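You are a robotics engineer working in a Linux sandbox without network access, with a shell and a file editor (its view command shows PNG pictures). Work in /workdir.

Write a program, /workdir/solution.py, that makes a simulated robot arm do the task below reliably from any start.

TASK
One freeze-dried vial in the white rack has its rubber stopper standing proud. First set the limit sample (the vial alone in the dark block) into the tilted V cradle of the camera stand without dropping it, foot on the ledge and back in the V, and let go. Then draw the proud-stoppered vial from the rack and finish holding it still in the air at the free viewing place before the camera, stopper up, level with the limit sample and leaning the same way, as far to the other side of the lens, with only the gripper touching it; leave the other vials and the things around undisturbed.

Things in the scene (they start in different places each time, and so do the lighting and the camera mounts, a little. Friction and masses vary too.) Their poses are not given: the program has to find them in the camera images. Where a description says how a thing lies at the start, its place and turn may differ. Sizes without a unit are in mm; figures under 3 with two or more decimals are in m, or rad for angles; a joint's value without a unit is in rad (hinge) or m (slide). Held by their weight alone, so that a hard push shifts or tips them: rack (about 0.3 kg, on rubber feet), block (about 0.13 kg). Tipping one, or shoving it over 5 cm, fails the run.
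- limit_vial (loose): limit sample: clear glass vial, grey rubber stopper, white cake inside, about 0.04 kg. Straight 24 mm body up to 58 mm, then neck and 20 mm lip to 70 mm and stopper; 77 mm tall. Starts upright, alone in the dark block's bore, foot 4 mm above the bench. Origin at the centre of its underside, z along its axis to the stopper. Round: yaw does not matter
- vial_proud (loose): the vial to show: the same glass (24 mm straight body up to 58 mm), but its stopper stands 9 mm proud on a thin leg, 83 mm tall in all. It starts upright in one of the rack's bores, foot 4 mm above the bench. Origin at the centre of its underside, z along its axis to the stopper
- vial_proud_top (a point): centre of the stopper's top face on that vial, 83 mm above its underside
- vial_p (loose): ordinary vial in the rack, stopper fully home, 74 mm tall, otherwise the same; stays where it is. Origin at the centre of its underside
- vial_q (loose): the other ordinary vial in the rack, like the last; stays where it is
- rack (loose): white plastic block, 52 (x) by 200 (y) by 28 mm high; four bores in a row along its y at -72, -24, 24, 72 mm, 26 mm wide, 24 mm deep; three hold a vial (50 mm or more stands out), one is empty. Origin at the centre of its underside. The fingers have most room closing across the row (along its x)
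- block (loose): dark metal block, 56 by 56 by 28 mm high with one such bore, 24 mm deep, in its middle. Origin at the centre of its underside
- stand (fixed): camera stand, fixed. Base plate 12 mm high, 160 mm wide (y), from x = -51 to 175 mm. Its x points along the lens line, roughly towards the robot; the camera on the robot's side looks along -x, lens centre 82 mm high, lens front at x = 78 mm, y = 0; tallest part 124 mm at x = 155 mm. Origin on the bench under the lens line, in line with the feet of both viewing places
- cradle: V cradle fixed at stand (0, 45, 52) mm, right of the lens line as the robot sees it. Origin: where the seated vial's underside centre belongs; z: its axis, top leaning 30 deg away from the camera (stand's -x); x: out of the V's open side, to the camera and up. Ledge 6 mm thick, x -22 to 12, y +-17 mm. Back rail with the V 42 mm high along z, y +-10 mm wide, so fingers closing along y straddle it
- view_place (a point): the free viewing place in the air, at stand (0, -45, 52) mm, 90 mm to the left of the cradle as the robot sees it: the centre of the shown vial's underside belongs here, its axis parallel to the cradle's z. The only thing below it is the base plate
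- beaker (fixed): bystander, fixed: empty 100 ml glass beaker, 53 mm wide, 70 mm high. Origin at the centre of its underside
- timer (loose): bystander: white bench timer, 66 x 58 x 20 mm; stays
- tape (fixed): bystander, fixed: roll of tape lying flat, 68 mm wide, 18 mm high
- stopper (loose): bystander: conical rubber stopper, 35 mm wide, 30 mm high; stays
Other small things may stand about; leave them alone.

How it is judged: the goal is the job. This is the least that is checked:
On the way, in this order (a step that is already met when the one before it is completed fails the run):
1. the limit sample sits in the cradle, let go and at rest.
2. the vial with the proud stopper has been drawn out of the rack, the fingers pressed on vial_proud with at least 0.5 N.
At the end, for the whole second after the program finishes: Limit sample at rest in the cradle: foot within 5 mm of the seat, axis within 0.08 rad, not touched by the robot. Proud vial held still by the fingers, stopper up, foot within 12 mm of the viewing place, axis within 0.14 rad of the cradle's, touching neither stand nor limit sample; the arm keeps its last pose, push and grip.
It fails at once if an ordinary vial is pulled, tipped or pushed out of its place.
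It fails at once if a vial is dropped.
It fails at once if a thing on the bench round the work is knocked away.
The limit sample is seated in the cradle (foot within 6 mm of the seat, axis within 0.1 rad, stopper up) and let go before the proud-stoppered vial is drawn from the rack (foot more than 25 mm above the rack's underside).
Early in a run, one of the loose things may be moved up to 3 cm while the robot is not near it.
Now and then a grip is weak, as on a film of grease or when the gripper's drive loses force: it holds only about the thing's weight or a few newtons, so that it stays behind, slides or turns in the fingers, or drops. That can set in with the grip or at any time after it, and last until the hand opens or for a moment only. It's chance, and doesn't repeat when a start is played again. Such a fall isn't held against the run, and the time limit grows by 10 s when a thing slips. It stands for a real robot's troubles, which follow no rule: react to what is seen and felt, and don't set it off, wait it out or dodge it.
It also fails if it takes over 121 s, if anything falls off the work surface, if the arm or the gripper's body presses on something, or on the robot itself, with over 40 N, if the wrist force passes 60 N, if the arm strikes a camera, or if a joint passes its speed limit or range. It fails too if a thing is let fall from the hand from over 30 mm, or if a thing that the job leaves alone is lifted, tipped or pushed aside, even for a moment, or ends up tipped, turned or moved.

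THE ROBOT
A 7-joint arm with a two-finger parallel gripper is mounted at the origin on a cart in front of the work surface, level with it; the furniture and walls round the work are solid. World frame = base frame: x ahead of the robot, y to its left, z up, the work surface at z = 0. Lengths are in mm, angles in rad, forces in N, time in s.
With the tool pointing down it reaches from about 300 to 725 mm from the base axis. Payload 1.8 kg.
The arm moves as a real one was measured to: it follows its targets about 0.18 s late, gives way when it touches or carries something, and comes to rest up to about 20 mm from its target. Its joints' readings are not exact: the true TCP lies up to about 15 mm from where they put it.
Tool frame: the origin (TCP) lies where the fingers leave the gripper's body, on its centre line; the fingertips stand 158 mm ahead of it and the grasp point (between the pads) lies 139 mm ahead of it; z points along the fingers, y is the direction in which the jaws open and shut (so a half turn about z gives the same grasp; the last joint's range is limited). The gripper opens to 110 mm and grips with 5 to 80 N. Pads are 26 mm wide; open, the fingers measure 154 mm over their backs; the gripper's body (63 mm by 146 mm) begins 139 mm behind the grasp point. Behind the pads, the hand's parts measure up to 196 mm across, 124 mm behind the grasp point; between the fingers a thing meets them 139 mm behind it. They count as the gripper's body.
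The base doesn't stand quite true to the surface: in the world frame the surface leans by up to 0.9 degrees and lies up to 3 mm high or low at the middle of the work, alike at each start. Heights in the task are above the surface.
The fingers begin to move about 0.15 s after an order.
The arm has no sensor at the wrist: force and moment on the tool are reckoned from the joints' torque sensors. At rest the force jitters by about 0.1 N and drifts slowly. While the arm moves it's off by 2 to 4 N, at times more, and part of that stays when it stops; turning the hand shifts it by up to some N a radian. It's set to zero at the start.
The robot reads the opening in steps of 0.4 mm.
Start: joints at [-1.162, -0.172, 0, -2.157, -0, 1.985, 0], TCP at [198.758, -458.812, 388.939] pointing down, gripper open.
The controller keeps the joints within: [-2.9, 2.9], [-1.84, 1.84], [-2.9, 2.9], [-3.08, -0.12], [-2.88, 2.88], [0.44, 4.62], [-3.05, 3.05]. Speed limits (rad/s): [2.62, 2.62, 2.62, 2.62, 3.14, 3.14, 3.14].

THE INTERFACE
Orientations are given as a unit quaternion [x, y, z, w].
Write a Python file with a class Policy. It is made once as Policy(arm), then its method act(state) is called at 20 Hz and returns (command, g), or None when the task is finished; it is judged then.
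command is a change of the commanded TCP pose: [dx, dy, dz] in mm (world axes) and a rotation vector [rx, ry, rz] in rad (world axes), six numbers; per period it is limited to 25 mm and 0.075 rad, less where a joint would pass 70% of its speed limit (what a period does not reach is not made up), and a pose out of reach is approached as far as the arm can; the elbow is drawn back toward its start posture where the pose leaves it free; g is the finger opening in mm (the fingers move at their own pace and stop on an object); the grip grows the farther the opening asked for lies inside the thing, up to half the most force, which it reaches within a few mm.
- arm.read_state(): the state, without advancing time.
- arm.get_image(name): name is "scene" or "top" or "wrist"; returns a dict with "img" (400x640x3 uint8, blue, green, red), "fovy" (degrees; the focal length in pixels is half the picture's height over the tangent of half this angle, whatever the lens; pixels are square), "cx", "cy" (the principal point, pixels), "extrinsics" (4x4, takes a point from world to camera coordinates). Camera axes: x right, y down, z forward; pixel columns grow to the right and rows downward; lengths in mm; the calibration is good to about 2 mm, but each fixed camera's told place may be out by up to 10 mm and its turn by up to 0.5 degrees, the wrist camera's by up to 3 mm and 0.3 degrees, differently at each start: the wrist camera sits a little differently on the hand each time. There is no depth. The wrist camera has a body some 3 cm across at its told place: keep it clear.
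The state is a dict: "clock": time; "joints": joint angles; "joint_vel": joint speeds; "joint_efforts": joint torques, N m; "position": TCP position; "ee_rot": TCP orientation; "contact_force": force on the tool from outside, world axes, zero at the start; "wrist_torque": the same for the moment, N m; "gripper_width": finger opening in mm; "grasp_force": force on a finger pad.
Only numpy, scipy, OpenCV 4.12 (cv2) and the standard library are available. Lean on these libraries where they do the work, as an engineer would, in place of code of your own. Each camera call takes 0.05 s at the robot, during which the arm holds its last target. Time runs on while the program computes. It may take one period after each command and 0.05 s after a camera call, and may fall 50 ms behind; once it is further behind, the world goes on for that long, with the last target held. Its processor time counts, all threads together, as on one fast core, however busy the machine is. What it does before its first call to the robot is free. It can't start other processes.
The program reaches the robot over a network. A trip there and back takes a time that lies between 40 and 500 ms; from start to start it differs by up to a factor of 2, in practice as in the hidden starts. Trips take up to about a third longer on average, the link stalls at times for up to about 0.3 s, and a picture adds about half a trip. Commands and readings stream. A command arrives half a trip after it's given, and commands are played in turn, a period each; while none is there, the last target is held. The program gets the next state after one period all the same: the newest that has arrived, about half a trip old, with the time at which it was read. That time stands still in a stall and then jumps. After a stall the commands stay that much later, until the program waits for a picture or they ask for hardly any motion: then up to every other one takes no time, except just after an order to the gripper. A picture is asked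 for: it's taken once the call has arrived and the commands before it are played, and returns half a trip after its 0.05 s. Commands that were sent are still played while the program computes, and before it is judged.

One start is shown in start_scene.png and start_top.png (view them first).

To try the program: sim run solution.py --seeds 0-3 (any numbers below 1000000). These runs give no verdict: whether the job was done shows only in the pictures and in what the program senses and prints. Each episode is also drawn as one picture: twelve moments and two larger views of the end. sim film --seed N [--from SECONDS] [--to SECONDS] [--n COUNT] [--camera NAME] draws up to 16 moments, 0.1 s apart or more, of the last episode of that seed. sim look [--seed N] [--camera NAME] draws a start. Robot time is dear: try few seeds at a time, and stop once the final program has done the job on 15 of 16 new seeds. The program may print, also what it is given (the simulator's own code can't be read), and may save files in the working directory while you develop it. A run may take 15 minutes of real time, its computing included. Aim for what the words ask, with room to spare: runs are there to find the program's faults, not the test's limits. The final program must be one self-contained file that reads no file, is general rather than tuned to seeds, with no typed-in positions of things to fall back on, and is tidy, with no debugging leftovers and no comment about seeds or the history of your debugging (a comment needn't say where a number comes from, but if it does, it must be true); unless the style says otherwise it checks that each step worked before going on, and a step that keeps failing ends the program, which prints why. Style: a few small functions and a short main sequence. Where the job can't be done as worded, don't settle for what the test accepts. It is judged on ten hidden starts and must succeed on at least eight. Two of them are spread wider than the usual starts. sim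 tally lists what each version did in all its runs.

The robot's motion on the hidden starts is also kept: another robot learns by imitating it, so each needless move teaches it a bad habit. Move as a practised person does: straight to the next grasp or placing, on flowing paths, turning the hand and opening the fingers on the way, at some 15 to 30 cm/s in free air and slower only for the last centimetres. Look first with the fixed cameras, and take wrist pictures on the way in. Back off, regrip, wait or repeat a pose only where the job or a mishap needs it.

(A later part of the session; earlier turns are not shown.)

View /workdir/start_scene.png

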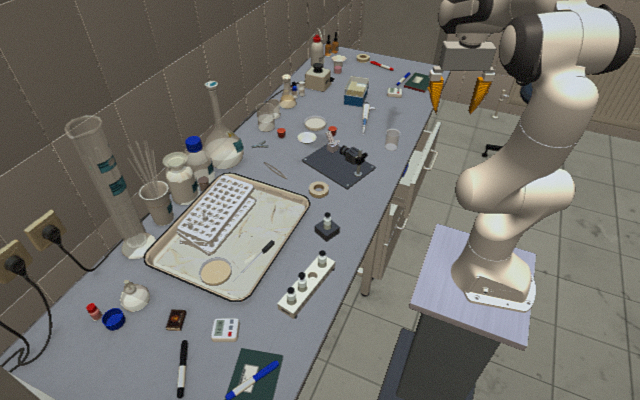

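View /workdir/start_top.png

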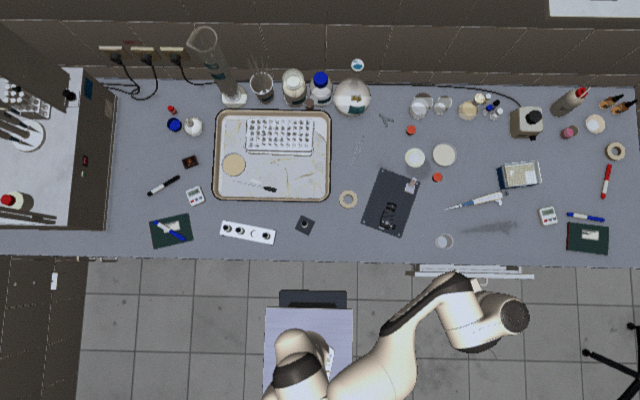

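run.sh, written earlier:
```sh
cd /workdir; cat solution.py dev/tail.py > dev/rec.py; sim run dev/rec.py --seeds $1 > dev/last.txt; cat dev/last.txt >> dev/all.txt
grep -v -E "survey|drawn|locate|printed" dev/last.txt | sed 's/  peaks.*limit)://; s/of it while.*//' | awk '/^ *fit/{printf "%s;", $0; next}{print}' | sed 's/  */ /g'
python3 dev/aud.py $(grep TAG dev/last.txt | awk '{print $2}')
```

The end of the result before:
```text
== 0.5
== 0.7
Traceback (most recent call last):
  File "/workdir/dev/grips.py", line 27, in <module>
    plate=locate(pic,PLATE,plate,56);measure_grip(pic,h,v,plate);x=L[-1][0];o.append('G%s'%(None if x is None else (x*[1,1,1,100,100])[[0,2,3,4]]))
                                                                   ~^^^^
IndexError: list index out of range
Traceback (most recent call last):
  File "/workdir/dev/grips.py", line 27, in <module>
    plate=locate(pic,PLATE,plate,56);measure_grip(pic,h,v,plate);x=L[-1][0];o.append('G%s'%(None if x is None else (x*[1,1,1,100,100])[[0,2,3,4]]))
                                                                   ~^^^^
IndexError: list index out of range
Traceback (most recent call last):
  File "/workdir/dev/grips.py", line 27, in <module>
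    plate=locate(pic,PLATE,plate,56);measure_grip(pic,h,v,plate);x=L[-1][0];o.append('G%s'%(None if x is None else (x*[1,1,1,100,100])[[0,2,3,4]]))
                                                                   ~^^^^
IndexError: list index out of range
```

```bash
cd /workdir && cat solution.py
```

```bash
cd /workdir && cat dev/grips.py; diff dev/v_prev.py solution.py; cat dev/run.sh; ls data | wc -l
```

```text
"""Seat the limit sample in the cradle, then show the proud-stoppered vial beside it.

Poses are 4x4 matrices in mm. The hand's frame is the tool frame moved to the grasp point.
A vial's frame has its origin at the foot, z towards the stopper and x towards the hand.
A grip is the hand's pose in the vial's frame.
"""
from collections import deque, namedtuple
from itertools import product

import cv2
import numpy as np
from numpy.linalg import inv, norm
from scipy.ndimage import convolve1d, map_coordinates
from scipy.optimize import least_squares
from scipy.spatial.transform import Rotation as Rot


class Failed(Exception):
    """A step did not work; the text says why."""


# ---------------------------------------------------------------- poses

def frame(x=0.0, y=0.0, z=0.0, yaw=0.0, pitch=0.0, roll=0.0):
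    """A pose, or a stack of poses if given arrays."""
    values = np.stack(np.broadcast_arrays(x, y, z, yaw, pitch, roll), -1)
    pose = np.tile(np.eye(4), values.shape[:-1] + (1, 1))
    pose[..., :3, :3] = Rot.from_euler("ZYX", values[..., 3:]).as_matrix()
    pose[..., :3, 3] = values[..., :3]
    return pose


def apply(pose, points):
    return points @ pose[..., :3, :3].swapaxes(-1, -2) + pose[..., None, :3, 3]


def change(a, b):
    """The shift and the rotation vector, in world axes, that take pose a to pose b."""
    return np.array([b[:3, 3] - a[:3, 3], Rot.from_matrix(b[:3, :3] @ a[:3, :3].T).as_rotvec()])


def backed(hand, distance):
    return hand @ frame(z=-distance)


def raised(pose, height):
    return frame(z=height) @ pose


def bearing(vector):
    return np.arctan2(vector[1], vector[0])


def to_polar(hand):
    place, turn = hand[:3, 3], Rot.from_matrix(hand[:3, :3] * [1, -1, -1])
    return np.r_[norm(place[:2]), bearing(place), place[2], turn.as_euler("ZYX")]


def from_polar(radius, angle, z, *turn):
    return frame(radius * np.cos(angle), radius * np.sin(angle), z, *turn) * [1, -1, -1, 1]


# ---------------------------------------------------------------- the things and the robot

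Box = namedtuple("Box", "name length width low high shade")  # shade: 1 lighter than its ground, -1 darker
BLOCK = Box("block", 56, 56, 0, 28, -1)
RACK = Box("rack", 200, 52, 28, 28, 1)  # its white top face only
PLATE = Box("stand", 226, 160, 0, 12, -1)
FOOT = 4  # height of a vial's foot in its bore
BORES = [frame(x, 0, FOOT) for x in (-72, -24, 24, 72)]
STAND = frame(x=-62)  # from the middle of its plate
CRADLE = STAND @ frame(0, 45, 52, pitch=np.radians(-30))
VIEW_PLACE = frame(y=-90) @ CRADLE
REGRIP_PLACE = STAND @ frame(5, -45, 12, yaw=np.radians(-65))  # upright on the plate, the hand clear of the camera
STOPPER_RADIUS, STOPPER_THICKNESS, CAKE_RADIUS = 9.55, 3.5, 11

# The hand leans 40 degrees on the vial, so it is nearly upright, and within reach, at the stand.
# On the limit sample it sits further back, which keeps the fingertips off the cradle's rail.
# A vial's check place is on the way in to the stand, where the wrist camera sees both the vial and the plate.
Vial = namedtuple("Vial", "name height grip check_place")
LIMIT = Vial("limit sample", 77, frame(7, 0, 54, pitch=np.radians(220)), CRADLE @ frame(75, 0, 55))
PROUD = Vial("proud vial", 83, frame(1, 0, 53, pitch=np.radians(220)), raised(VIEW_PLACE, 30))
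PLAIN_HEIGHT = 74

PERIOD = 0.05
REACH = 139  # from the TCP to the grasp point
WIDE, NARROW, SHUT = 110, 56, 8
FAST, NEAR, SLOW, CREEP = 260, 130, 45, 25  # mm/s
TURN_COST = 290  # mm of path that a radian's turn counts for
VIEW_GAP = 95  # how far short of a grasp the last picture is taken
DOUBT = 65  # how far a thing may be from where the top camera saw it
TRIES = 3


# ---------------------------------------------------------------- seeing

class Picture:
    """A calibrated picture in grey; its scene layer is NaN where the orange fingers hide the view."""

    def __init__(self, shot, shift=(0, 0, 0)):
        self.colour = shot["img"]
        self.focal = self.colour.shape[0] / 2 / np.tan(np.radians(shot["fovy"]) / 2)
        self.centre = np.array([shot["cx"], shot["cy"]])
        self.extrinsics = frame(*shift) @ shot["extrinsics"]
        hsv = cv2.cvtColor(cv2.blur(self.colour, (3, 3)), cv2.COLOR_BGR2HSV)
        fingers = cv2.dilate(cv2.inRange(hsv, (8, 150, 20), (28, 255, 255)), np.ones((5, 5)))
        self.grey = cv2.cvtColor(np.float32(self.colour), cv2.COLOR_BGR2GRAY)
        self.scene = np.where(fingers, np.nan, self.grey)

    def project(self, pose, points):
        seen = apply(self.extrinsics @ pose, points)
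        return self.focal * seen[..., :2] / seen[..., 2:] + self.centre


def sample(layer, pixels):
    return map_coordinates(layer, [pixels[..., 1], pixels[..., 0]], order=1, cval=np.nan)


def dashes(line):
    """Points every 2 mm along a polyline, each paired with a point just ahead of it."""
    return np.array([(a + (b - a) * s / norm(b - a), a + (b - a) * (s + 0.1) / norm(b - a))
                     for a, b in zip(line, line[1:]) for s in np.arange(2, norm(b - a) - 1, 2)])


def arc(radius, height, start, stop):
    """Dashes along a circle about z, between two angles in degrees."""
    angles = np.radians(np.linspace(start, stop, 24)[:, None] + [0, np.sign(stop - start)])
    return np.dstack([radius * np.cos(angles), radius * np.sin(angles), np.full(angles.shape, height)])


def stopper(height):
    """Dashes round a stopper seen from the hand: its top rim beyond, and its lower rim, against the glass, in front."""
    return np.vstack([arc(STOPPER_RADIUS, height, 95, 265), arc(STOPPER_RADIUS, height - STOPPER_THICKNESS, -85, 85)])


def across(pixels):
    """Where projected dashes lie, and the unit steps to their right."""
    along = pixels[..., 1, :] - pixels[..., 0, :]
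    return pixels[..., 0, :], along[..., ::-1] * [-1, 1] / norm(along, axis=-1, keepdims=True)


def fit_edges(layer, model, start, spread, reaches):
    """Fit parameters so that the projected dashes, model(parameters), lie on edges that are lighter to their right.

    Returns the parameters and the share of the dashes that met an edge."""
    params = start = np.array(start, float)
    for reach in reaches:
        here, right = across(model(params))
        steps = np.arange(-reach - 1, reach + 1.1, 0.5)
        profile = sample(layer, here[:, None] + steps[:, None] * right[:, None])
        rise = np.nan_to_num(profile[:, 2:] - profile[:, :-2])
        peak = rise[:, 1:-1].argmax(1) + 1
        a, b, c = (rise[np.arange(len(peak)), peak + k] for k in (-1, 0, 1))
        seen = (b > 3) & (b >= np.maximum(a, c)) & (a * c != 0)
        offset = steps[peak + 1] + 0.25 * (a - c) / np.minimum(a - 2 * b + c, -1e-6)

        def miss(p):
            return (((model(p)[:, 0] - here) * right).sum(1) - offset)[seen]

        params = least_squares(lambda p: np.r_[miss(p), (p - start) / spread], params,
                               loss="cauchy", f_scale=reach / 4, x_scale=spread, xtol=1e-4).x
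    return params, np.sum(abs(miss(params)) < 1) / len(seen)


def fit_vial(pic, shape, pose_of, ranges, spread):
    """Fit a shape whose first 24 dashes lie on a stopper's top rim, starting from the best combination of the ranges.

    Returns the parameters of pose_of, or None unless the shape shows there, with a dark stopper."""
    grid = np.array(list(product(*ranges)), float)
    here, right = across(pic.project(pose_of(*grid.T)[:, None], shape))
    bench = np.nanmedian(pic.grey)
    tone = np.log(pic.grey.clip(0, bench) + 5)  # edges between light shades, within the vial, do not count
    contrast = sample(tone, here + 1.5 * right) - sample(tone, here - 1.5 * right)
    start = grid[np.nansum(contrast.clip(0, 0.7), axis=1).argmax()]
    params, share = fit_edges(pic.grey, lambda p: pic.project(pose_of(*p), shape), start, spread, (2, 2, 2))
    rim = pic.project(pose_of(*params), shape[:24, 0])
    shade = np.median(np.nan_to_num(sample(pic.grey, (rim + rim.mean(0)) / 2) / bench, nan=1))
    return params if share > 0.4 and shade < 0.8 else None


def corners(box):
    x, y = box.length / 2, box.width / 2
    return np.array(list(product((-x, x), (-y, y), {box.low, box.high})))


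def slopes(plan):
    return np.dstack([cv2.Sobel(np.float32(plan), -1, 1, 0), cv2.Sobel(np.float32(plan), -1, 0, 1)])


def search(pic, box, middle, span, yaws, cell):
    """Slide the box's outline over a plan view; return the best (x, y, z, yaw) and the share that matched."""
    half = int((np.hypot(box.length, box.width) / 2 + 30) / cell)
    x, y = np.meshgrid(*[m + cell * np.arange(-half - s // cell, half + s // cell + 1) for m, s in zip(middle, span)])
    level, eye = middle[2] + box.high, inv(pic.extrinsics)[:3, 3]
    plan = sample(pic.scene, pic.project(frame(z=level), np.dstack([x, y, 0 * x])))
    field = np.nan_to_num(slopes(box.shade * np.log(plan + 10)))
    field /= np.maximum(norm(field, axis=2, keepdims=True), 0.4)
    matches = []
    for yaw in yaws:
        rays = apply(frame(*middle, yaw), corners(box)) - eye
        flat = (eye + rays * (level - eye[2]) / rays[:, 2:] - middle)[:, :2] / cell + half
        blank = np.zeros((2 * half + 1, 2 * half + 1), np.uint8)
        rim = slopes(cv2.fillConvexPoly(blank, cv2.convexHull(np.int32(flat * 16)), 255, cv2.LINE_AA, 4))
        _, score, _, (i, j) = cv2.minMaxLoc(cv2.matchTemplate(field, rim / norm(rim, axis=2).sum(), cv2.TM_CCORR))
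        matches.append((np.array([x[0, i + half], y[j + half, 0], middle[2], yaw]), score))
    return max(matches, key=lambda match: match[1])


def survey(pic, box, heading):
    """The box's rough pose, sought all over the bench in front of the robot, with its x towards the heading."""
    yaws = heading + np.arange(-np.pi / 2, np.pi / 2, 12 / box.length)
    pose, share = search(pic, box, (510, 0, 0), (210, 560), yaws, 4)
    if share < 0.45:
        raise Failed(f"the {box.name} cannot be seen from above")
    return frame(*pose)


def locate(pic, box, guess, doubt=0):
    """The box's exact pose, from a wrist picture; it is first sought within doubt mm of the guess."""
    rough = np.r_[guess[:3, 3], bearing(guess[:, 0])]
    if doubt:
        rough, _ = search(pic, box, rough[:3], (doubt, doubt), rough[3] + np.radians(np.arange(-24, 25, 4)), 2.5)
    hull = cv2.convexHull(np.float32(pic.project(frame(*rough), corners(box))), returnPoints=False)[::box.shade, 0]
    outline = dashes(corners(box)[[*hull, hull[0]]])
    pose, share = fit_edges(pic.scene, lambda p: pic.project(frame(*p), outline), rough, [10, 10, 8, 0.1], (8, 4, 2))
    if share < 0.15:
        raise Failed(f"the wrist camera does not find the {box.name}")
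    return frame(*pose)


def locate_seat(pic, plate):
    """The cradle's pose: from the plate's, set right sideways by the edges of the ledge."""
    side = np.array([(12, -17, 0), (-14, -17, 0)])
    edges = np.vstack([dashes(side), dashes(side[::-1] * [1, -1, 1])])
    shift, _ = fit_edges(pic.scene, lambda p: pic.project(plate @ CRADLE @ frame(0, *p), edges), [0], [2], (3, 2))
    return plate @ CRADLE @ frame(0, *shift)


def camera_shift(shot, hand, opening):
    """How far the wrist camera is off its told place, from where it sees the fingers' inner edges."""
    pic = Picture(shot)
    pad = np.array([(12, opening / 2, 19), (-13, opening / 2, 19), (-13, opening / 2, -30)])
    edges = np.vstack([dashes(pad), dashes(pad[::-1] * [1, -1, 1])])
    shift, share = fit_edges(np.float32(pic.colour[..., 0]),
                             lambda p: pic.project(frame(*p @ pic.extrinsics[:3, :3]) @ hand, edges),
                             (0, 0, 0), [2, 2, 2], (9, 4, 2))
    if share < 0.5:
        raise Failed("the wrist camera does not see the fingers")
    return shift


def proud_bore(pic, rack):
    """The bore whose vial is tallest."""
    fits = [fit_vial(pic, stopper(0), lambda y, z: rack @ bore @ frame(0, y, z),
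                     [range(-2, 3), range(68, 90)], [2, 10]) for bore in BORES]
    heights = [0 if fit is None or fit[1] > PROUD.height + 5 else fit[1] for fit in fits]
    second, tallest = sorted(heights)[-2:]
    if tallest < max(second, PLAIN_HEIGHT - 2) + 4:
        raise Failed("no stopper in the rack stands proud")
    return BORES[np.argmax(heights)]


def stopper_offset(pic, vial, pose, span):
    """The stopper's x and y offset from where a vial at this pose would have it; None if it is not there."""
    return fit_vial(pic, stopper(vial.height), lambda x, y: pose @ frame(x, y), [range(-span, span + 1)] * 2, [5, 5])


def measure_grip(pic, hand, vial, plate):
    """How the vial really lies in the fingers, from its stopper and its foot; None if it is not there."""
    def pose_of(x, y, z, pitch, roll):
        return hand @ inv(vial.grip) @ frame(x, y, 45, 0, pitch, roll) @ frame(z=z - 45)

    plate_edge = cv2.convexHull(np.int32(pic.project(plate, corners(PLATE)).round()))
    cv2.polylines(pic.grey, [plate_edge], True, np.nan, 2)  # or it may pass for the stopper's rim
    shape = np.vstack([arc(STOPPER_RADIUS, vial.height, 55, 305), arc(CAKE_RADIUS, 1, 50, -50)])
    ranges = [range(-7, 8, 3), [0], range(-27, 10, 3), np.arange(-0.12, 0.58, 0.03), [-0.04, 0, 0.04]]
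    params = fit_vial(pic, shape, pose_of, ranges, [2, 1, 5, 0.1, 0.02])
    return None if params is None else inv(pose_of(*params)) @ hand


# ---------------------------------------------------------------- moving

class Robot:
    """The hand and its camera. Methods that take time are generators of (command, opening).

    Friction and gravity leave the soft arm some millimetres off its target. This sag is learnt
    by comparing the readings with the targets sent a lag earlier, and is taken off each new target."""

    def __init__(self, arm):
        self.arm = arm
        self.state = arm.read_state()
        self.goal = self.target = self.hand()
        self.opening = WIDE
        self.sag = np.zeros((2, 3))
        self.lag = 11.0  # periods
        self.sent = deque([self.target] * 30, maxlen=30)
        self.clock = self.state["clock"]
        self.mount = self.shift = None

    def calibrate(self):
        """Find where the wrist camera sits on the hand, while the arm is still at rest."""
        shot = self.arm.get_image("wrist")
        self.mount = shot["extrinsics"] @ self.hand()
        self.shift = camera_shift(shot, self.hand(), self.state["gripper_width"])

    def hand(self):
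        tool = frame(*self.state["position"])
        tool[:3, :3] = Rot.from_quat(self.state["ee_rot"]).as_matrix()
        return tool @ frame(z=REACH)

    def is_empty(self):
        return self.state["gripper_width"] < 13 and self.state["grasp_force"] < 5

    def holds_firmly(self):
        """Whether the fingers press on a vial's body, which squeezes into the pads."""
        return 17.5 < self.state["gripper_width"] < 26 and self.state["grasp_force"] > 15

    def within(self, *bounds):
        """Whether the hand is within these distances of its goal, along its own axes."""
        return all(abs((inv(self.goal) @ self.hand())[:3, 3]) < bounds)

    def look(self):
        """A wrist picture, and the hand's pose when it was taken."""
        yield from self.hold(0.15)  # the arm is still braking, which would blur it
        shot = self.arm.get_image("wrist")
        self.sent.extend([self.target] * 30)
        self.state = self.arm.read_state()
        self.clock = self.state["clock"]
        return Picture(shot, self.shift), inv(shot["extrinsics"]) @ self.mount

    def learn(self):
        """Learn the lag while the hand moves fast, and the sag while it moves slowly."""
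        hand, lag = self.hand(), round(self.lag)
        way = change(self.sent[-lag - 4], self.sent[-lag + 4])
        speed, turning = norm(way, axis=1) / (8 * PERIOD)
        if speed > 150:
            misses = [norm(target[:3, 3] + self.sag[0] - hand[:3, 3]) for target in self.sent]
            self.lag += 0.15 * (np.clip(len(misses) - np.argmin(misses), 5, 24) - self.lag)
        news = change(self.sent[-lag], hand) - self.sag
        along = way[0] / (norm(way[0]) + 1e-6)
        news[0] -= along * (along @ news[0]) * speed ** 2 / (speed ** 2 + CREEP ** 2)  # mostly timing, when fast
        self.sag += 0.2 * news / (1 + (speed / NEAR) ** 4 + (turning / 0.15) ** 2)

    def step(self, goal, free=True):
        """One period towards the goal; the sag is only learnt from fresh readings of a hand that touches nothing."""
        if free and self.state["clock"] > self.clock:
            self.learn()
        self.clock = self.state["clock"]
        target = frame(*goal[:3, 3] - self.sag[0])
        target[:3, :3] = Rot.from_rotvec(-self.sag[1]).as_matrix() @ goal[:3, :3]
        command = change(backed(self.target, REACH), backed(target, REACH)).ravel()
        self.goal, self.target = goal, target
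        self.sent.append(target)
        return command, self.opening

    def path(self, *legs):
        """Goals, a period apart, through (pose, speed) legs, swinging about the base and rounding the corners."""
        poses, times = [self.goal], [0]
        for pose, speed in legs:
            distance, turn = norm(change(poses[-1], pose), axis=1)
            poses.append(pose)
            times.append(times[-1] + max(distance, turn * TURN_COST, 0.1) / speed)
        ticks = np.arange(-3 * PERIOD, times[-1] + 5 * PERIOD, PERIOD)
        track = np.array([np.interp(ticks, times, values) for values in zip(*map(to_polar, poses))])
        return from_polar(*convolve1d(track, np.hanning(11) / 5, mode="nearest"))

    def move(self, *legs, free=True):
        for goal in self.path(*legs):
            yield self.step(goal, free)

    def hold(self, seconds, free=True, until=lambda: False):
        for _ in range(round(seconds / PERIOD)):
            if until():
                break
            yield self.step(self.goal, free)


# ---------------------------------------------------------------- the job

def draw(robot, vial, pose, onward):
    """Grasp the vial at this pose, lift it clear and carry it along the onward legs; tell whether it came along."""
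    grasp = pose @ vial.grip
    robot.opening = NARROW
    yield from robot.move((backed(grasp, 65), NEAR), (backed(grasp, 30), NEAR), (grasp, SLOW))
    yield from robot.hold(1.5, until=lambda: robot.within(5, 2.5, 12))
    for _ in range(TRIES):
        robot.opening = SHUT
        yield from robot.hold(1.2, until=robot.holds_firmly)
        for goal in robot.path((raised(grasp, 25), 70), (raised(grasp, 120), FAST), *onward):
            in_bore = norm(change(grasp, goal)[0]) < 25
            if robot.is_empty():
                return False
            if in_bore and not robot.holds_firmly():
                break
            if in_bore:
                robot.sag[0, :2] *= 0.75  # the sag of the way down would drag the bore sideways on the way up
            yield robot.step(goal, free=not in_bore)
        else:
            return True
        yield from robot.move((grasp, 70), free=False)
        robot.opening = NARROW
        yield from robot.hold(1.2, until=lambda: robot.state["gripper_width"] > 30)
    raise Failed(f"the fingers do not get a firm grip on the {vial.name}")


def fetch(robot, vial, box, box_pose, doubt, place_in, onward, via=()):
    """Look at the vial standing at place_in(box pose), take it and carry it onward; try again if it stays behind."""
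    for _ in range(TRIES):
        robot.opening = WIDE
        yield from robot.move(*via, (backed(place_in(box_pose) @ vial.grip, VIEW_GAP), FAST))
        pic, _ = yield from robot.look()
        box_pose = locate(pic, box, box_pose, doubt)
        offset = stopper_offset(pic, vial, place_in(box_pose), 20 if box is PLATE else 8)
        if offset is None:
            raise Failed(f"the {vial.name} is not at its place on the {box.name}; it may have fallen")
        if (yield from draw(robot, vial, place_in(box_pose) @ frame(*offset), onward)):
            return
        via = ()
    raise Failed(f"the {vial.name} keeps slipping from the fingers")


def set_down(robot, *legs):
    """Follow the legs, the last of which presses the vial on to its support, and let go."""
    for goal in robot.path(*legs):
        yield robot.step(goal, free=goal[2, 3] > legs[-1][0][2, 3] + 5)
    yield from robot.hold(0.1, free=False)
    robot.opening = NARROW
    yield from robot.hold(0.35, free=False)


def inspect(robot, vial, plate, doubt=0):
    """Look at the stand and the held vial; if the grip is weak or has shifted, set it on the plate and regrip.

    Returns the picture, the poses of the plate and the hand, and the real grip."""
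    for _ in range(TRIES):
        pic, hand = yield from robot.look()
        plate = locate(pic, PLATE, plate, doubt)
        grip = measure_grip(pic, hand, vial, plate)
        if grip is None or robot.is_empty():
            raise Failed(f"the {vial.name} has fallen from the fingers")
        slid, turned = norm(change(vial.grip, grip), axis=1)
        if robot.holds_firmly() and slid < 14 and turned < 0.15:
            return pic, plate, hand, grip
        upright = plate @ REGRIP_PLACE @ grip
        yield from robot.move((raised(upright, 20), NEAR))
        yield from robot.hold(1.5, until=lambda: robot.within(4, 4, 4))
        yield from set_down(robot, (raised(upright, -6), CREEP))
        yield from fetch(robot, vial, PLATE, plate, 0, lambda pose: pose @ REGRIP_PLACE,
                         [(plate @ vial.check_place @ vial.grip, NEAR)])
    raise Failed(f"the {vial.name} keeps shifting in the fingers")


def fetch_limit_sample(robot, block, plate):
    """Come in high over the stand's camera and lean the hand sideways, which keeps the wrist away from the base."""
    def in_block(pose):
        return frame(*pose[:3, 3], bearing(block[:, 3]) - np.radians(105)) @ frame(z=FOOT)

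    high = frame(z=75, yaw=-0.15) @ backed(in_block(block) @ LIMIT.grip, VIEW_GAP)
    yield from fetch(robot, LIMIT, BLOCK, block, DOUBT, in_block,
                     [(plate @ LIMIT.check_place @ LIMIT.grip, FAST)], via=[(high, FAST)])


def seat_limit_sample(robot, plate):
    """Creep into the V, press down on the ledge, let go and check from above; returns the plate's exact pose."""
    for _ in range(TRIES):
        pic, plate, _, grip = yield from inspect(robot, LIMIT, plate, DOUBT)
        seat = locate_seat(pic, plate)
        near, touching, pressed = (seat @ frame(x, 0, z) @ grip for x, z in ((28, 25), (1.5, 4.5), (-1, -10)))
        yield from set_down(robot, (near, NEAR), (touching, CREEP), (pressed, CREEP))
        yield from robot.move((backed(seat @ grip, 75), NEAR), free=False)
        pic, _ = yield from robot.look()
        plate = locate(pic, PLATE, plate)
        seat = locate_seat(pic, plate)
        offset = stopper_offset(pic, LIMIT, seat, 8)
        if offset is None:
            raise Failed("the limit sample is not in the cradle after letting go")
        if norm(offset) < 2.7:
            return plate
        onward = [(plate @ LIMIT.check_place @ LIMIT.grip, NEAR)]
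        if not (yield from draw(robot, LIMIT, seat @ frame(*offset), onward)):
            raise Failed("the limit sample sits askew and slipped when taken up again")
    raise Failed("the limit sample does not sit straight in the cradle")


def fetch_proud_vial(robot, rack, plate):
    """Look along the row on the way in, then take the tallest vial with the fingers across the row."""
    robot.opening = WIDE
    yield from robot.move((backed(rack @ frame(48, 0, FOOT) @ PROUD.grip, 150), FAST))
    pic, _ = yield from robot.look()
    rack = locate(pic, RACK, rack, DOUBT)
    bore = proud_bore(pic, rack)
    check = plate @ PROUD.check_place @ PROUD.grip
    yield from fetch(robot, PROUD, RACK, rack, 0, lambda pose: pose @ bore,
                     [(frame(z=45, yaw=0.12) @ check, FAST), (check, NEAR)])


def show_proud_vial(robot, plate):
    """Bring the vial to the viewing place, until a picture shows it there."""
    for _ in range(2 * TRIES):
        _, plate, hand, grip = yield from inspect(robot, PROUD, plate)
        off = inv(plate @ VIEW_PLACE) @ hand @ inv(grip)
        if norm(off[:3, 3]) < 6 and off[2, 2] > np.cos(0.07):
            return
        yield from robot.move((plate @ VIEW_PLACE @ grip, SLOW))
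        yield from robot.hold(2.5, until=lambda: robot.within(2.5, 2.5, 2.5))
    raise Failed("the proud vial does not come to rest at the viewing place")


def job(robot):
    robot.calibrate()
    top = Picture(robot.arm.get_image("top"))
    block, rack, plate = survey(top, BLOCK, 0), survey(top, RACK, -np.pi / 2), survey(top, PLATE, np.pi)
    yield from fetch_limit_sample(robot, block, plate)
    plate = yield from seat_limit_sample(robot, plate)
    yield from fetch_proud_vial(robot, rack, plate)
    yield from show_proud_vial(robot, plate)


class Policy:
    def __init__(self, arm):
        cv2.setNumThreads(1)
        self.robot = Robot(arm)
        self.steps = job(self.robot)

    def act(self, state):
        self.robot.state = state
        try:
            return next(self.steps, None)
        except Failed as reason:
            print("Stopped:", reason)
            return None
```

```text
import sys,glob,time; sys.path.insert(0,'.')
import solution as S
from solution import *
import pickle
np.set_printoptions(precision=1,suppress=True,linewidth=200)
SHEEN=float(sys.argv[1]);fv=S.fit_vial;L=[]
def g(*a):
    t=time.process_time();r=fv(*a);L.append((r,time.process_time()-t));return r
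S.fit_vial=g
src=open('solution.py').read();src=src[src.index('def fit_vial'):src.index('def corners')].replace("    return params if","    STAT.append((params,share,shade))\n    return params if");S.STAT=[];exec(src,S.__dict__);fv=S.fit_vial
for f in sorted(glob.glob('data/r*.pkl')):
    log,pics=pickle.load(open(f,'rb'));w=[p for p in pics if p['name']=='wrist'];top=Picture([p for p in pics if p['name']=='top'][0])
    class A:
        def read_state(s): return w[0]['st']
        def get_image(s,n): return w[0]
    r=Robot(A());r.calibrate();plate=survey(top,PLATE,np.pi);rack=survey(top,RACK,-np.pi/2);block=survey(top,BLOCK,0);o=[];v=LIMIT;bore=None
    for p in w[1:]:
        if SHEEN:
            im=p['img'].astype('f4');gr=im.mean(2);med=np.median(gr);m=((im.max(2)<.36*med)&(im[...,2]<im[...,0]*1.5+4)).astype('u1');m=cv2.morphologyEx(m,cv2.MORPH_OPEN,cv2.getStructuringElement(2,(11,11)))
            n,lab,stt,_=cv2.connectedComponentsWithStats(m)
            for k in range(1,n):
                if stt[k,4]<1800: im+=cv2.GaussianBlur(cv2.dilate((lab==k).astype('f4'),np.ones((2,2))),(0,0),.8)[...,None]*(SHEEN*med-gr[lab==k].mean())
            p=dict(p,img=im.clip(0,255).astype('u1'))
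        pic=Picture(p,r.shift);h=inv(p['extrinsics'])@r.mount;wd=p['st']['gripper_width'];yaw=to_polar(h)[3]
        try:
          if wd<25 and h[1,3]<-200:
            plate=locate(pic,PLATE,plate,56);measure_grip(pic,h,v,plate);x=L[-1][0];o.append('G%s'%(None if x is None else (x*[1,1,1,100,100])[[0,2,3,4]]))
          elif wd>100 and yaw>.5 and plate is not None and len(o)>1 and any(k[0]=='G' for k in o):
            v=PROUD;rack=locate(pic,RACK,rack,56 if bore is None else 0)
            if bore is None: bore=proud_bore(pic,rack);o.append('H'+' '.join('%d/%.2f/%.2f'%(p[1],a,b) for p,a,b in S.STAT[-3:-1])+'>%d'%bore[0,3])
            else: o.append('R%s'%stopper_offset(pic,PROUD,rack@bore,8))
          elif wd>100 and yaw>.5:
            block=locate(pic,BLOCK,block,56);o.append('B%s'%stopper_offset(pic,LIMIT,frame(*block[:3,3],bearing(block[:,3])-np.radians(105))@frame(z=4),8))
          elif wd>100: o.append('P%s'%stopper_offset(pic,v,locate(pic,PLATE,plate)@REGRIP_PLACE,20))
          elif wd>50: plate=locate(pic,PLATE,plate);o.append('S%s'%stopper_offset(pic,LIMIT,locate_seat(pic,plate),8)+'%.2f'%S.STAT[-1][1])
        except Failed as e: o.append(str(e))
    print(f[6:12],' '.join(o).replace('  ',' '))
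print(max(t for _,t in L))
75c75
< STOPPER_RADIUS, CAKE_RADIUS = 9.55, 11
---
> STOPPER_RADIUS, STOPPER_THICKNESS, CAKE_RADIUS = 9.55, 3.5, 11
130a131,135
> def stopper(height):
>     """Dashes round a stopper seen from the hand: its top rim beyond, and its lower rim, against the glass, in front."""
>     return np.vstack([arc(STOPPER_RADIUS, height, 95, 265), arc(STOPPER_RADIUS, height - STOPPER_THICKNESS, -85, 85)])
> 
> 
161c166
<     """Fit a shape whose first 24 dashes are a stopper's rim, starting from the best combination of the ranges.
---
>     """Fit a shape whose first 24 dashes lie on a stopper's top rim, starting from the best combination of the ranges.
163c168
<     Returns the parameters of pose_of, or None unless the shape shows there, with a black stopper."""
---
>     Returns the parameters of pose_of, or None unless the shape shows there, with a dark stopper."""
167c172
<     tone = np.log(pic.grey.clip(0, 0.8 * bench) + 5)  # edges between light shades, within the vial, do not count
---
>     tone = np.log(pic.grey.clip(0, bench) + 5)  # edges between light shades, within the vial, do not count
173c178
<     return params if share > 0.4 and shade < 0.55 else None
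---
>     return params if share > 0.4 and shade < 0.8 else None
249c254
<     fits = [fit_vial(pic, arc(STOPPER_RADIUS, 0, 80, 280), lambda y, z: rack @ bore @ frame(0, y, z),
---
>     fits = [fit_vial(pic, stopper(0), lambda y, z: rack @ bore @ frame(0, y, z),
251c256
<     heights = [0 if fit is None else fit[1] for fit in fits]
---
>     heights = [0 if fit is None or fit[1] > PROUD.height + 5 else fit[1] for fit in fits]
258c263
< def stopper_offset(pic, vial, pose):
---
> def stopper_offset(pic, vial, pose, span):
260,261c265
<     return fit_vial(pic, arc(STOPPER_RADIUS, vial.height, 60, 300), lambda x, y: pose @ frame(x, y),
<                     [range(-20, 21)] * 2, [5, 5])
---
>     return fit_vial(pic, stopper(vial.height), lambda x, y: pose @ frame(x, y), [range(-span, span + 1)] * 2, [5, 5])
409c413
<         offset = stopper_offset(pic, vial, place_in(box_pose))
---
>         offset = stopper_offset(pic, vial, place_in(box_pose), 20 if box is PLATE else 8)
470c474
<         offset = stopper_offset(pic, LIMIT, seat)
---
>         offset = stopper_offset(pic, LIMIT, seat, 8)
cd /workdir; cat solution.py dev/tail.py > dev/rec.py; sim run dev/rec.py --seeds $1 > dev/last.txt; cat dev/last.txt >> dev/all.txt
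grep -v -E "survey|drawn|locate|printed" dev/last.txt | sed 's/  peaks.*limit)://; s/of it while.*//' | awk '/^ *fit/{printf "%s;", $0; next}{print}' | sed 's/  */ /g'
python3 dev/aud.py $(grep TAG dev/last.txt | awk '{print $2}')
32
```

```bash
cd /workdir && sed -i 's/exec(src,S.__dict__);fv=S.fit_vial$/exec(src,S.__dict__);fv=S.fit_vial;S.fit_vial=g/' dev/grips.py && for s in 0 0.5 0.7; do echo sheen $s; python3 dev/grips.py $s; done
```

```text
sheen 0
000282 B[-0.7 0.6] G[-2.9 -1.4 0.6 0.5] S[1.6 3.9]1.00 G[-3.4 -0.5 0.1 -1.9] S[-3.3 -1.1]0.83 G[ 2.7 3.3 -5.8 -0. ] S[-1.  0.9]0.92 H74/0.88/0.36 82/0.19/0.67>-72 R[0.1 0.3] RNone
002090 B[-0.9 0.3] G[-0.2 2.6 -1. -1.7] S[0.7 0.7]1.00 H74/0.92/0.28 82/0.19/0.63>-72 R[0.4 0.2] G[-4.5 2.3 0.8 4.3] G[-4.5 2.5 0.5 4.2] G[-4.5 2.5 0.5 4.2]
004566 B[-0.2 0.5] G[ 0.1 2.5 -0.5 1.7] S[-1.3 -0.6]1.00 H82/0.75/0.18 93/0.56/1.10>-24 R[0.8 0.4] G[-2.9 0.7 0.  0.6] G[-3.  0.3 -0.1 0.6]
006894 B[-0.5 0.7] G[-2.6 0.1 -1. -1. ] S[0.8 1.2]1.00 H82/0.69/0.16 81/0.17/0.58>-24 R[0.3 0.2] G[-1.4 3.3 0.5 1.1] G[-1.1 3.9 0.6 1.1]
008750 B[-0.5 0.5] G[ 2.3 7.4 0.8 -0.1] S[-0.7 -0.8]1.00 H82/0.60/0.37 84/0.19/0.80>-24 R[-0.1 0.4] G[-3.9 -1.5 0.8 0.5] G[-3.8 -1.5 0.9 0.1] G[-3.8 -1.5 0.9 0.3]
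010056 B[-0.3 0.7] G[-1.4 1.7 -0.3 -1.1] S[1.1 2. ]1.00 H82/0.77/0.17 99/0.75/1.08>-24 R[0.4 0.1] G[-1.2 1.6 0.  0.2] G[-1.2 1.6 -0.  0.1]
011707 B[-0.7 0.8] G[-0.5 2.4 -1.2 -0.9] S[-0.2 -0.8]1.00 H74/0.88/0.23 94/0.67/0.97>72 R[-0.1 0.6] G[-3.5 1.8 -0.6 2.6]
014934 PNone G[ 4.1 -3.4 -4.1 3.9] G[ 4.6 -3.8 -8.6 4.1] S[-1.1 -1.4]1.00 H82/0.81/0.19 78/0.17/0.71>-24 R[0.3 0.3] G[-4. -0.5 -3.3 0. ]
018093 B[-0.5 0.7] G[ 1.8 5.7 1.1 -0.8] S[0.8 0.8]1.00 H74/0.96/0.33 83/0.19/0.78>-72 R[0.8 0. ] G[-2.3 0.6 0.9 -1.5] G[-2.3 1.1 1.5 -1.1]
019417 B[-0.3 0.8] G[-1.1 2.1 -1.1 -0.6] S[0.6 1.2]1.00 H82/0.69/0.16 95/0.71/1.01>-24 R[-0.  0.3] G[-1.8 -1.1 -0.4 -0.6] G[-1.3 0.1 -0. -0.6]
025063 B[-0.6 0.5] G[-3.4 -1.2 -1.6 -2.3] P[-6.4 10.3] G[ 5.4 5.5 -0.3 -0.5] S[-0.1 -0.2]1.00 H74/0.98/0.17 84/0.17/0.63>72 R[0.4 0.5] G[-1.5 1.1 -0.5 -0.5] P[-7.8 9.2] G[ 4.9 5.8 -0.4 -0. ] G[ 4.8 5.7 -0.5 0. ]
025834 B[-0.4 0.5] G[-0.5 2.7 -0.7 -0.7] S[1.6 2.9]1.00 H74/0.94/0.40 83/0.19/0.74>-72 R[0.3 0.3] G[-3.  2.  0.6 0.9] G[-3.1 1.8 0.4 1.1]
029688 B[-0.5 0.6] B[-0.3 0.3] G[-0.5 3.4 -1. -1.1] S[ 0.4 -0.2]1.00 H74/0.96/0.42 85/0.19/0.66>-72 R[0.7 0.4] R[0.8 0.3] R[ 0.7 -0.2] G[-1.3 0.1 0.1 -1. ] G[-1.1 0.6 0.2 -1.1]
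035884 B[-0.4 0.5] G[-0.7 0.9 -1.1 -1. ] S[0.3 0.1]1.00 H81/0.71/0.15 82/0.17/0.58>-24 R[0.5 0.2] G[-6.9 -1.7 -0.1 3.4]
046830 B[-0.5 0.4] G[ 0.6 1.3 -1.4 1.9] S[ 0.4 -0.2]1.00 H74/0.98/0.20 82/0.21/0.56>72 R[0.4 0.4] G[-0.2 1.3 -0.6 2.5] G[-0.3 1.3 -0.6 2.6]
052903 B[-0.3 0.2] G[-1.3 0.3 -0.2 -0.8] S[0.4 0.3]1.00 H81/0.73/0.15 99/0.73/1.14>-24 R[ 1.1 -0.1] G[-1.2 -2.4 -2.3 -0.9] G[-1.1 -2.2 -2.2 -0.8]
953063 B[-0.6 0.6] G[ 1.4 6.1 -0.4 0.2] S[1. 1.5]1.00 H82/0.62/0.34 91/0.56/0.89>-24 R[0.5 0.2] G[-2.4 0.1 -0.1 0.2] G[-2.3 0.3 -0.  0. ]
953748 B[-0.5 0.1] G[-1.5 1.6 -0.6 -0.3] S[0.5 1.4]1.00 H73/0.92/0.19 94/0.69/1.03>72 R[ 0.5 -0.1] G[-2.2 2.6 0. -0.9] G[-2.1 3.3 0.4 -1.3]
956941 B[-0.4 0.7] G[-0.2 3.7 -0.9 -0.7] S[ 0.2 -1. ]1.00 H73/0.94/0.18 82/0.17/0.66>72 R[0.4 0.6] G[-5.5 -1.7 0. -0.8] G[-5.2 -1.3 -0.2 -0.4]
968152 B[-0.2 0.5] G[-1.4 -0.1 -0.4 -1.1] S[0.8 1.1]1.00 H81/0.67/0.17 94/0.67/0.98>-24 R[1.7 0.5] G[-3.  1.4 0.1 0. ] G[-2.9 1.7 0.3 0.1]
976816 B[-0.4 0.6] G[ 0.5 4.3 -0.8 -0.5] S[0.2 0.6]1.00 H82/0.71/0.16 82/0.19/0.58>-24 R[0.4 0.3] G[-5.9 1.5 0.3 3.9] G[-6.  1.7 0.3 3.8]
979751 B[-0.6 0.5] G[-1.7 2.7 0.4 -3.7] S[-1.6 -0.6]1.00 H74/0.98/0.38 85/0.17/0.89>-72 R[0.1 0. ] G[-5.9 -2.4 -0. -2.9]
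980039 B[-0.5 0.5] G[-0.7 3.5 -1.2 -3.7] S[1.3 1.7]1.00 H74/0.79/0.24 94/0.67/1.04>72 R[0.4 0.1] G[-1.6 1.  0.1 0.1] G[-1.7 0.8 -0.1 0.1]
983464 B[-0.4 0.8] G[-1.4 3.7 -1.2 -1.1] P[-8.6 9.8] G[ 4.9 4.2 5.2 -0.1] P[12. 10.] G[ 4.9 4.7 -0.1 -0.5] S[-0.4 -1.2]1.00 H73/0.96/0.18 83/0.15/0.65>72 R[0.1 0.5] G[-3.7 -0.2 -0.6 -0. ] P[-5.2 7.6] G[ 5.7 5.2 -0.5 -0.3] P[14.4 6.5] G[4.8 6.5 0.1 1.1] P[ 7.6 11.6]
987478 B[-0.5 0.9] G[-3.5 -2.5 -1.7 -1.4] S[ 0.4 -0.1]0.98 H74/0.88/0.58 83/0.19/0.68>-72 R[0.2 0.6] G[-2.7 1.5 0.1 -0.8] G[-2.5 1.9 0.3 -0.8]
992729 B[-0.3 0.6] G[-1.3 2.9 -0.3 -1. ] S[1.2 1.7]1.00 H73/0.94/0.39 82/0.19/0.75>-72 R[0.5 0.2] G[-1.3 0.8 0.1 -1.4] G[-1.2 0.9 0.1 -1.3]
994894 B[-0.7 1. ] G[ 2.5 6.9 -0.5 -0.2] S[-0.5 0.1]1.00 H79/0.69/0.33 93/0.77/1.14>-24 R[ 0.2 -0.1] G[-0.8 0.6 -0.3 -0.4] G[-0.9 0.8 0.6 -1.1]
997122 B[-0.3 0.8] G[-3.1 -1.5 0.6 -1. ] S[-0.6 0. ]1.00 H74/0.96/0.14 82/0.15/0.60>-72 R[0.9 0. ] G[-1.2 -0.5 0.8 -0. ] G[-1.2 0.2 1.8 -0.4]
0.20722189499999644
sheen 0.5
000282 B[-0.8 0.6] G[-1.6 2.1 1.7 0.6] S[1.6 3.9]0.56 G[-2.1 3.  1.1 -1.9] S[-3.5 -1.3]0.46 G[ 4.1 6.8 -4.7 -0.1] S[-1.1 0.6]0.62 H74/0.88/0.36 82/0.19/0.67>-72 R[0.1 0.3] RNone
002090 B[-1.  0.2] G[ -2.5 -12.3  2.7 -4.5] S[0.7 0.2]0.54 H74/0.88/0.47 83/0.17/0.63>-72 R[0.2 0.1] G[ -6.8 -27.5  9.2  0.3] GNone G[-6.6 -2.1 -1.3 4.6]
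004566 B[-0.3 0.4] G[1.7 6.9 0.8 2.1] S[-1.1 -1. ]0.62 H82/0.65/0.48 93/0.56/1.10>-24 R[0.4 0.3] G[-2.  2.5 1.1 0.9] G[-1.9 2.7 1.1 1. ]
006894 B[-0.7 0.5] G[-1.  4.2 0.1 -0.7] S[0.7 0.8]0.58 H82/0.60/0.47 81/0.17/0.58>-24 R[ 0.5 -0.1] G[-1.  3.9 1.2 1.4] G[1.8 8.6 5.9 2.7]
008750 B[-0.6 0.5] G[1.8 5.4 1.1 0.2] S[-0.7 -1.1]0.54 H82/0.60/0.37 84/0.19/0.80>-24 R[-0.1 0.4] G[ 2.  9.7 10.  3.7] G[-4.1 -2.6 0.8 0.5] G[ 1.6 11.4 8.1 2.4]
010056 B[-0.4 0.4] G[-1.8 -0.1 -0.2 -0.8] S[0.9 1.6]0.71 H82/0.67/0.49 99/0.75/1.08>-24 R[0. 0.1] G[-1.  1.3 0.7 0.4] G[-1.2 1.2 0.3 0.4]
011707 B[-0.8 0.6] G[-3.4 -4.3 -3.4 -1.5] S[-0.1 -1.3]0.62 H74/0.81/0.48 94/0.67/0.97>72 R[-0.3 0.5] G[-2.3 4.4 0.7 3.1]
014934 PNone G[ 5. -2. -3.  4.5] G[ 5.9 -1.5 -7.4 4.3] S[-1.3 -1.5]0.75 H82/0.79/0.47 78/0.17/0.71>-24 R[0. 0.2] G[-3.7 0.6 -3.3 0.3]
018093 B[-0.5 0.6] G[1.8 5.4 1.9 0.1] S[0.9 0.5]0.58 H74/0.94/0.47 83/0.19/0.78>-72 R[ 0.6 -0. ] G[-2.5 -1.  0.5 -0.1] G[-1.6 2.2 2.2 -0.5]
019417 B[-0.5 0.7] G[-0.6 3.1 -0.6 -0.5] S[0.6 0.8]0.52 H82/0.62/0.47 95/0.71/1.01>-24 R[-0.6 0.4] G[-1.5 -0.8 0.1 -0.3] G[-1.2 -0.1 0.3 -0.3]
025063 B[-0.6 0.2] G[-3.7 -2.7 -1.3 -2.2] P[-6.4 10.1] G[ 5.4 5.5 -0.5 -0.3] S[ 0.1 -0.6]0.73 H75/0.81/0.47 84/0.19/0.63>72 R[0.2 0.4] G[-1.1 1.5 0.2 -0.3] P[-6.7 9.2] G[5.1 5.9 0.1 0.3] G[5.2 6.4 0.1 0.3]
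025834 B[-0.4 0.5] G[-0.7 2.1 -0.8 -0.7] S[1.3 2.7]0.69 H74/0.94/0.40 83/0.19/0.74>-72 R[0.3 0.3] G[-6.5 -4.9 -3.1 0.3] G[-1.3 7.4 1.5 0.7]
029688 B[-0.6 0.3] B[-0.4 0.2] G[-0.3 3.1 -0.5 -0.6] S[ 0.3 -0.8]0.73 H74/0.96/0.42 85/0.19/0.66>-72 R[0.5 0.3] R[0.8 0.3] R[ 0.7 -0.1] G[ 2.5 10.5 3.5 -0.1] G[ 1.8 8.2 2.9 -0.6]
035884 B[-0.5 0.2] G[-2.9 -5. -2.2 -1.1] S[ 0.4 -0.4]0.58 H82/0.65/0.47 82/0.17/0.58>-24 R[-0.6 0. ] G[-7. -2.1 0.1 3.7]
046830 B[-0.6 0.3] G[ 1.9 3.9 -0.  2.1] S[ 0.4 -0.6]0.56 H74/0.88/0.47 82/0.17/0.56>72 R[0.2 0.4] G[1.5 5.4 1.2 2.9] G[1.7 6. 1.4 3. ]
052903 B[-0.5 0. ] G[-1.2 0.1 0.3 -0.3] S[ 0.5 -0.2]0.60 H82/0.67/0.49 99/0.75/1.14>-24 R[ 0.7 -0.2] G[-0.7 -1.7 -1.6 -0.5] G[1.4 3.6 0.2 0.1]
953063 B[-0.7 0.7] G[ 1.  5.3 -0.8 0.4] S[0.9 1.1]0.52 H82/0.60/0.47 91/0.56/0.89>-24 R[0.2 0.4] G[-0.4 5.1 1.9 0.6] G[-1.1 3.1 1.4 0.4]
953748 B[-0.6 -0.1] G[-1.1 2.  0.1 -0.1] S[0.4 1.1]0.65 H74/0.83/0.48 94/0.69/1.03>72 R[ 0.2 -0.1] G[-2.  2.8 0.5 -0.6] G[-1.5 4.4 1.1 -0.9]
956941 B[-0.6 0.5] G[-0.7 1.6 -0.7 -0.5] S[ 0.2 -1.4]0.46 H74/0.88/0.49 82/0.17/0.66>72 R[0.3 0.5] G[ 1. 16.8 5.7 1.3] G[-5.6 -2.9 -0. -0.4]
968152 B[-0.2 0.4] G[ 1.2 6.4 1.6 -0.8] S[1. 0.7]0.62 H82/0.65/0.49 94/0.67/0.98>-24 R[1.6 0.5] G[-2.6 1.7 0.9 0.3] G[-2.5 2.4 1.  0.3]
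976816 B[-0.5 0.5] G[-0.  2.7 -1.1 -0.3] S[0.1 0.1]0.56 H82/0.62/0.49 82/0.19/0.58>-24 R[ 0.9 -0. ] G[-4.1 5.9 2.  4.1] G[-4.2 5.7 2.2 4.1]
979751 B[-0.6 0.4] G[-1.6 3.7 0.9 -3.8] S[-1.9 -1. ]0.77 H74/0.98/0.38 85/0.17/0.89>-72 R[0.1 0. ] G[-6.3 -4.2 -0. -2.5]
980039 B[-0.6 0.2] G[-2.7 -1.9 -2.3 -3.6] S[1.4 1.1]0.71 H74/0.83/0.48 94/0.67/1.04>72 R[0.2 0.1] G[-1.  2.2 0.9 0.6] G[-0.9 2.5 0.9 0.5]
983464 B[-0.5 0.4] G[-3.5 -2.1 -1.9 -1.1] P[-8.4 9.5] G[5.1 4.9 5.4 0.3] P[12.  9.7] G[ 5.3 5.8 0.1 -0.3] S[-0.5 -1.4]0.50 H74/0.83/0.48 83/0.15/0.65>72 R[-0.1 0.3] G[-1.3 8.7 -0.8 1.1] P[-4.4 7.3] G[ 5.  5.8 -2.8 0.6] P[15.1 6.3] G[5. 6.6 0.8 1.4] P[ 8.3 11.5]
987478 B[-0.5 0.8] G[-0.9 3.5 0.1 -1.2] S[ 0.5 -0.6]0.54 H74/0.88/0.58 83/0.19/0.68>-72 R[0.2 0.6] G[-3.1 -0.2 0.2 -0.5] G[-3.5 -1. -0.2 -0.4]
992729 B[-0.3 0.6] G[-0.9 3.9 -0.1 -0.5] S[1.1 1.3]0.88 H73/0.94/0.39 82/0.19/0.75>-72 R[0.5 0.2] G[ 1.7 8.6 2.9 -0.5] G[ 1.4 7.6 2.6 -0.6]
994894 B[-0.6 0.9] G[ 2.2 5.4 -0.2 0.2] S[-0.5 -0. ]0.44 H79/0.73/0.46 93/0.77/1.14>-24 R[ 0.2 -0.1] G[-0.6 -0.  0.6 -0.1] G[-0.3 1.7 1.7 -0.7]
997122 B[-0.4 0.5] G[-4. -4.3 0.6 -0.8] S[-0.6 -0.4]0.60 no stopper in the rack stands proud no stopper in the rack stands proud G[-0.4 1.4 2.1 -0.1] G[ 2.2 10.  4.7 0.2]
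0.3175307109999963
sheen 0.7
000282 B[-0.8 0.7] G[-3.7 -2.9 -0.1 0.7] S[1.5 3.6]0.48 G[-2.  3.3 1.1 -2. ] SNone0.25 G[ 4.8 8.5 -4.2 0.1] S[-1.1 0.5]0.48 H74/0.88/0.36 82/0.19/0.67>-72 R[0.1 0.3] RNone
002090 B[-1.  0.2] G[ -4.3  3.7 -13.3 -3.8] SNone0.21 H74/0.81/0.63 83/0.17/0.63>-72 R[0. 0.2] G[ -7. -29.5  9.5 -1.7] GNone G[-6.8 -2.5 -1.5 4.9]
004566 B[-0.4 0.3] G[2.1 8. 1.1 2.4] SNone0.31 H82/0.62/0.65 93/0.56/1.10>-24 R[0.2 0.3] G[-1.7 3.1 1.4 1.1] G[-2.1 2.1 1.  1.2]
006894 B[-0.8 0.5] G[-1.2 3.9 -0.1 -0.9] SNone0.27 H82/0.58/0.64 81/0.17/0.58>-24 R[-0.6 0. ] G[-6.5 -6.4 -5.2 0.3] G[-7. -2.6 -9.2 1. ]
008750 B[-0.6 0.4] G[ 5.4 6.1 10.7 3.2] SNone0.25 H82/0.60/0.37 84/0.19/0.80>-24 R[-0.1 0.4] G[ 1.7 7.4 10.  3.6] G[-4. -1.9 0.7 0.5] G[-1.5 4.2 3.3 1.1]
010056 B[-0.5 0.3] G[ 1.7 9.4 2.7 -0.1] SNone0.31 H83/0.62/0.65 99/0.75/1.08>-24 R[-0.1 0.2] G[-0.6 2.4 0.9 0.7] G[-0.6 2.4 0.8 0.6]
011707 B[-0.9 0.5] G[ 1.6 8.4 0.6 -0.8] SNone0.27 H74/0.81/0.63 94/0.67/0.97>72 R[-0.3 0.6] G[-1.5 6.5 1.3 3. ]
014934 PNone G[ 5. -2. -3.  4.6] GNone SNone0.21 H82/0.75/0.63 78/0.17/0.71>-24 R[-0.3 0.2] G[-3.3 1.7 -3.  0.4]
018093 B[-0.5 0.5] G[ -7.  -5.3 -11.4 -3.9] SNone0.25 H74/0.92/0.61 83/0.19/0.78>-72 R[ 0.4 -0. ] G[-3.3 9.5 -8.4 -1.5] G[-1.1 2.9 2. -1. ]
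019417 B[-0.6 0.5] G[-0.3 3.8 -0.4 -0.5] SNone0.27 H82/0.60/0.62 95/0.71/1.01>-24 R[-1.  0.2] G[-0.9 0.5 0.7 -0.2] G[-0.9 0.5 0.6 -0.2]
025063 B[-0.7 0.1] G[ -3.8  8.4 -11.6 -0.5] P[-6.5 9.9] G[ 5.3 5.4 -0.7 -0.2] SNone0.21 H75/0.77/0.61 84/0.19/0.63>72 R[0.2 0.4] G[ 4.6 9. 11.8 -0.3] PNone G[ 2.5 3. -4.9 1.2] G[ 3.5 1.8 -1.5 0.7]
025834 B[-0.5 0.5] G[-1.1 0.8 -0.8 -0.7] SNone0.25 H74/0.94/0.40 83/0.19/0.74>-72 R[0.3 0.3] G[-6.7 -5.3 -3.4 0.4] G[-5.1 -2.6 -1.7 1.1]
029688 B[-0.7 0.1] B[-0.5 0.1] G[ 1.5 7.8 1.1 -0.4] SNone0.27 H74/0.96/0.42 85/0.19/0.66>-72 R[0.3 0.2] R[0.7 0.4] R[ 0.6 -0. ] G[2.3 9.8 3.4 0. ] G[ 2.  8.7 3.2 -0.3]
035884 B[-0.7 0.2] G[-0.9 9.1 -9.4 0.9] SNone0.29 H82/0.62/0.64 82/0.19/0.58>-24 R[-0.8 -0. ] GNone
046830 B[-0.7 0.2] G[-0.9 -3. -2.3 1.7] SNone0.23 H75/0.83/0.64 82/0.15/0.56>72 R[0.1 0.4] G[-4.1 -0.7 -8.8 1.9] G[2.1 7.1 1.9 3.2]
052903 B[-0.6 0.1] G[ -7.1 -2.8 -11.8 -3.3] SNone0.29 H82/0.67/0.65 99/0.73/1.14>-24 R[ 0.2 -0.1] G[ 0.  8.6 -7.9 0.6] G[-0.2 -0.7 -1.1 -0.1]
953063 B[-0.8 0.8] G[-0.6 1.5 -2.4 0.4] SNone0.29 H82/0.56/0.59 91/0.56/0.89>-24 R[-0.1 0.4] G[0.8 8.8 3.1 1. ] G[-1.3 2.3 1.2 0.7]
953748 B[-0.8 -0.1] G[-1.1 2.5 -0.1 0.1] SNone0.25 H74/0.81/0.63 94/0.69/1.03>72 R[ 0.2 -0.1] G[-1.6 3.8 1. -0.4] G[-1.3 4.9 1.3 -0.7]
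956941 B[-0.8 0.4] G[-6.8 -6.4 -8.8 -0.2] SNone0.27 H74/0.81/0.68 82/0.17/0.66>72 R[0.2 0.5] G[-3.7 5. -0.3 0.4] G[-4.2 0.6 1.1 -0. ]
968152 B[-0.3 0.3] G[ 2.  8.7 2.3 -0.5] SNone0.29 H82/0.62/0.66 94/0.67/0.98>-24 R[1. 0.5] GNone G[-2.2 3.  1.3 0.4]
976816 B[-0.7 0.4] G[ 1.8 7.8 0.1 -0.1] SNone0.25 H83/0.65/0.67 82/0.19/0.58>-24 R[-0.5 0.1] GNone G[-4.1 6.  2.3 4.3]
979751 B[-0.7 0.3] G[-3.6 -3.1 0.6 -3.8] SNone0.29 H74/0.98/0.38 85/0.17/0.89>-72 R[0.1 0. ] G[-6.6 -5.6 0.2 -2.2]
980039 B[-0.9 0.3] G[ -7.2 -5.3 -10.2 -4.3] SNone0.27 H74/0.81/0.59 94/0.67/1.04>72 R[0.1 0.1] G[ 4.5 8.1 12.7 1.3] G[ 5.1 9.6 13.7 1.2]
983464 B[-0.6 0.5] G[-3.8 -2.9 -2.1 -1. ] P[-8.3 9.4] G[5.6 6.4 5.8 0.1] P[11.9 9.6] G[ 5.5 6.3 0.3 -0.2] SNone0.31 H75/0.77/0.66 83/0.15/0.65>72 R[-0.2 0.3] G[-0.5 9.1 1.3 1.6] PNone G[ 5.  5.8 -2.7 0.8] P[15.2 6.1] G[4.9 6.1 0.7 1.5] P[ 8.4 11.4]
987478 B[-0.5 0.8] G[-0.4 4.8 0.4 -1.2] SNone0.21 H74/0.88/0.58 83/0.19/0.68>-72 R[0.2 0.6] G[-1.1 8.4 -0.8 0.3] G[-3.4 -1.1 0.1 -0.2]
992729 B[-0.3 0.6] G[-3.7 -2.4 -2.3 -1.2] SNone0.27 H73/0.94/0.39 82/0.19/0.75>-72 R[0.5 0.2] G[ 4.8 8.8 11.8 -0.8] G[ 1.4 7.4 2.6 -0.6]
994894 B[-0.6 0.8] G[ -3.8 -1.1 -10.6 -2. ] SNone0.23 H79/0.73/0.58 93/0.77/1.14>-24 R[ 0.2 -0.1] G[-1.1 4.2 -3.6 0.2] G[ 1.9 8.2 3.3 -0.3]
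997122 B[-0.6 0.4] G[-1.5 2.2 2.4 -0.4] SNone0.25 no stopper in the rack stands proud no stopper in the rack stands proud G[0. 2.1 2.2 0.2] G[ 2.2 10.3 4.8 0.3]
0.23207491900000576
```

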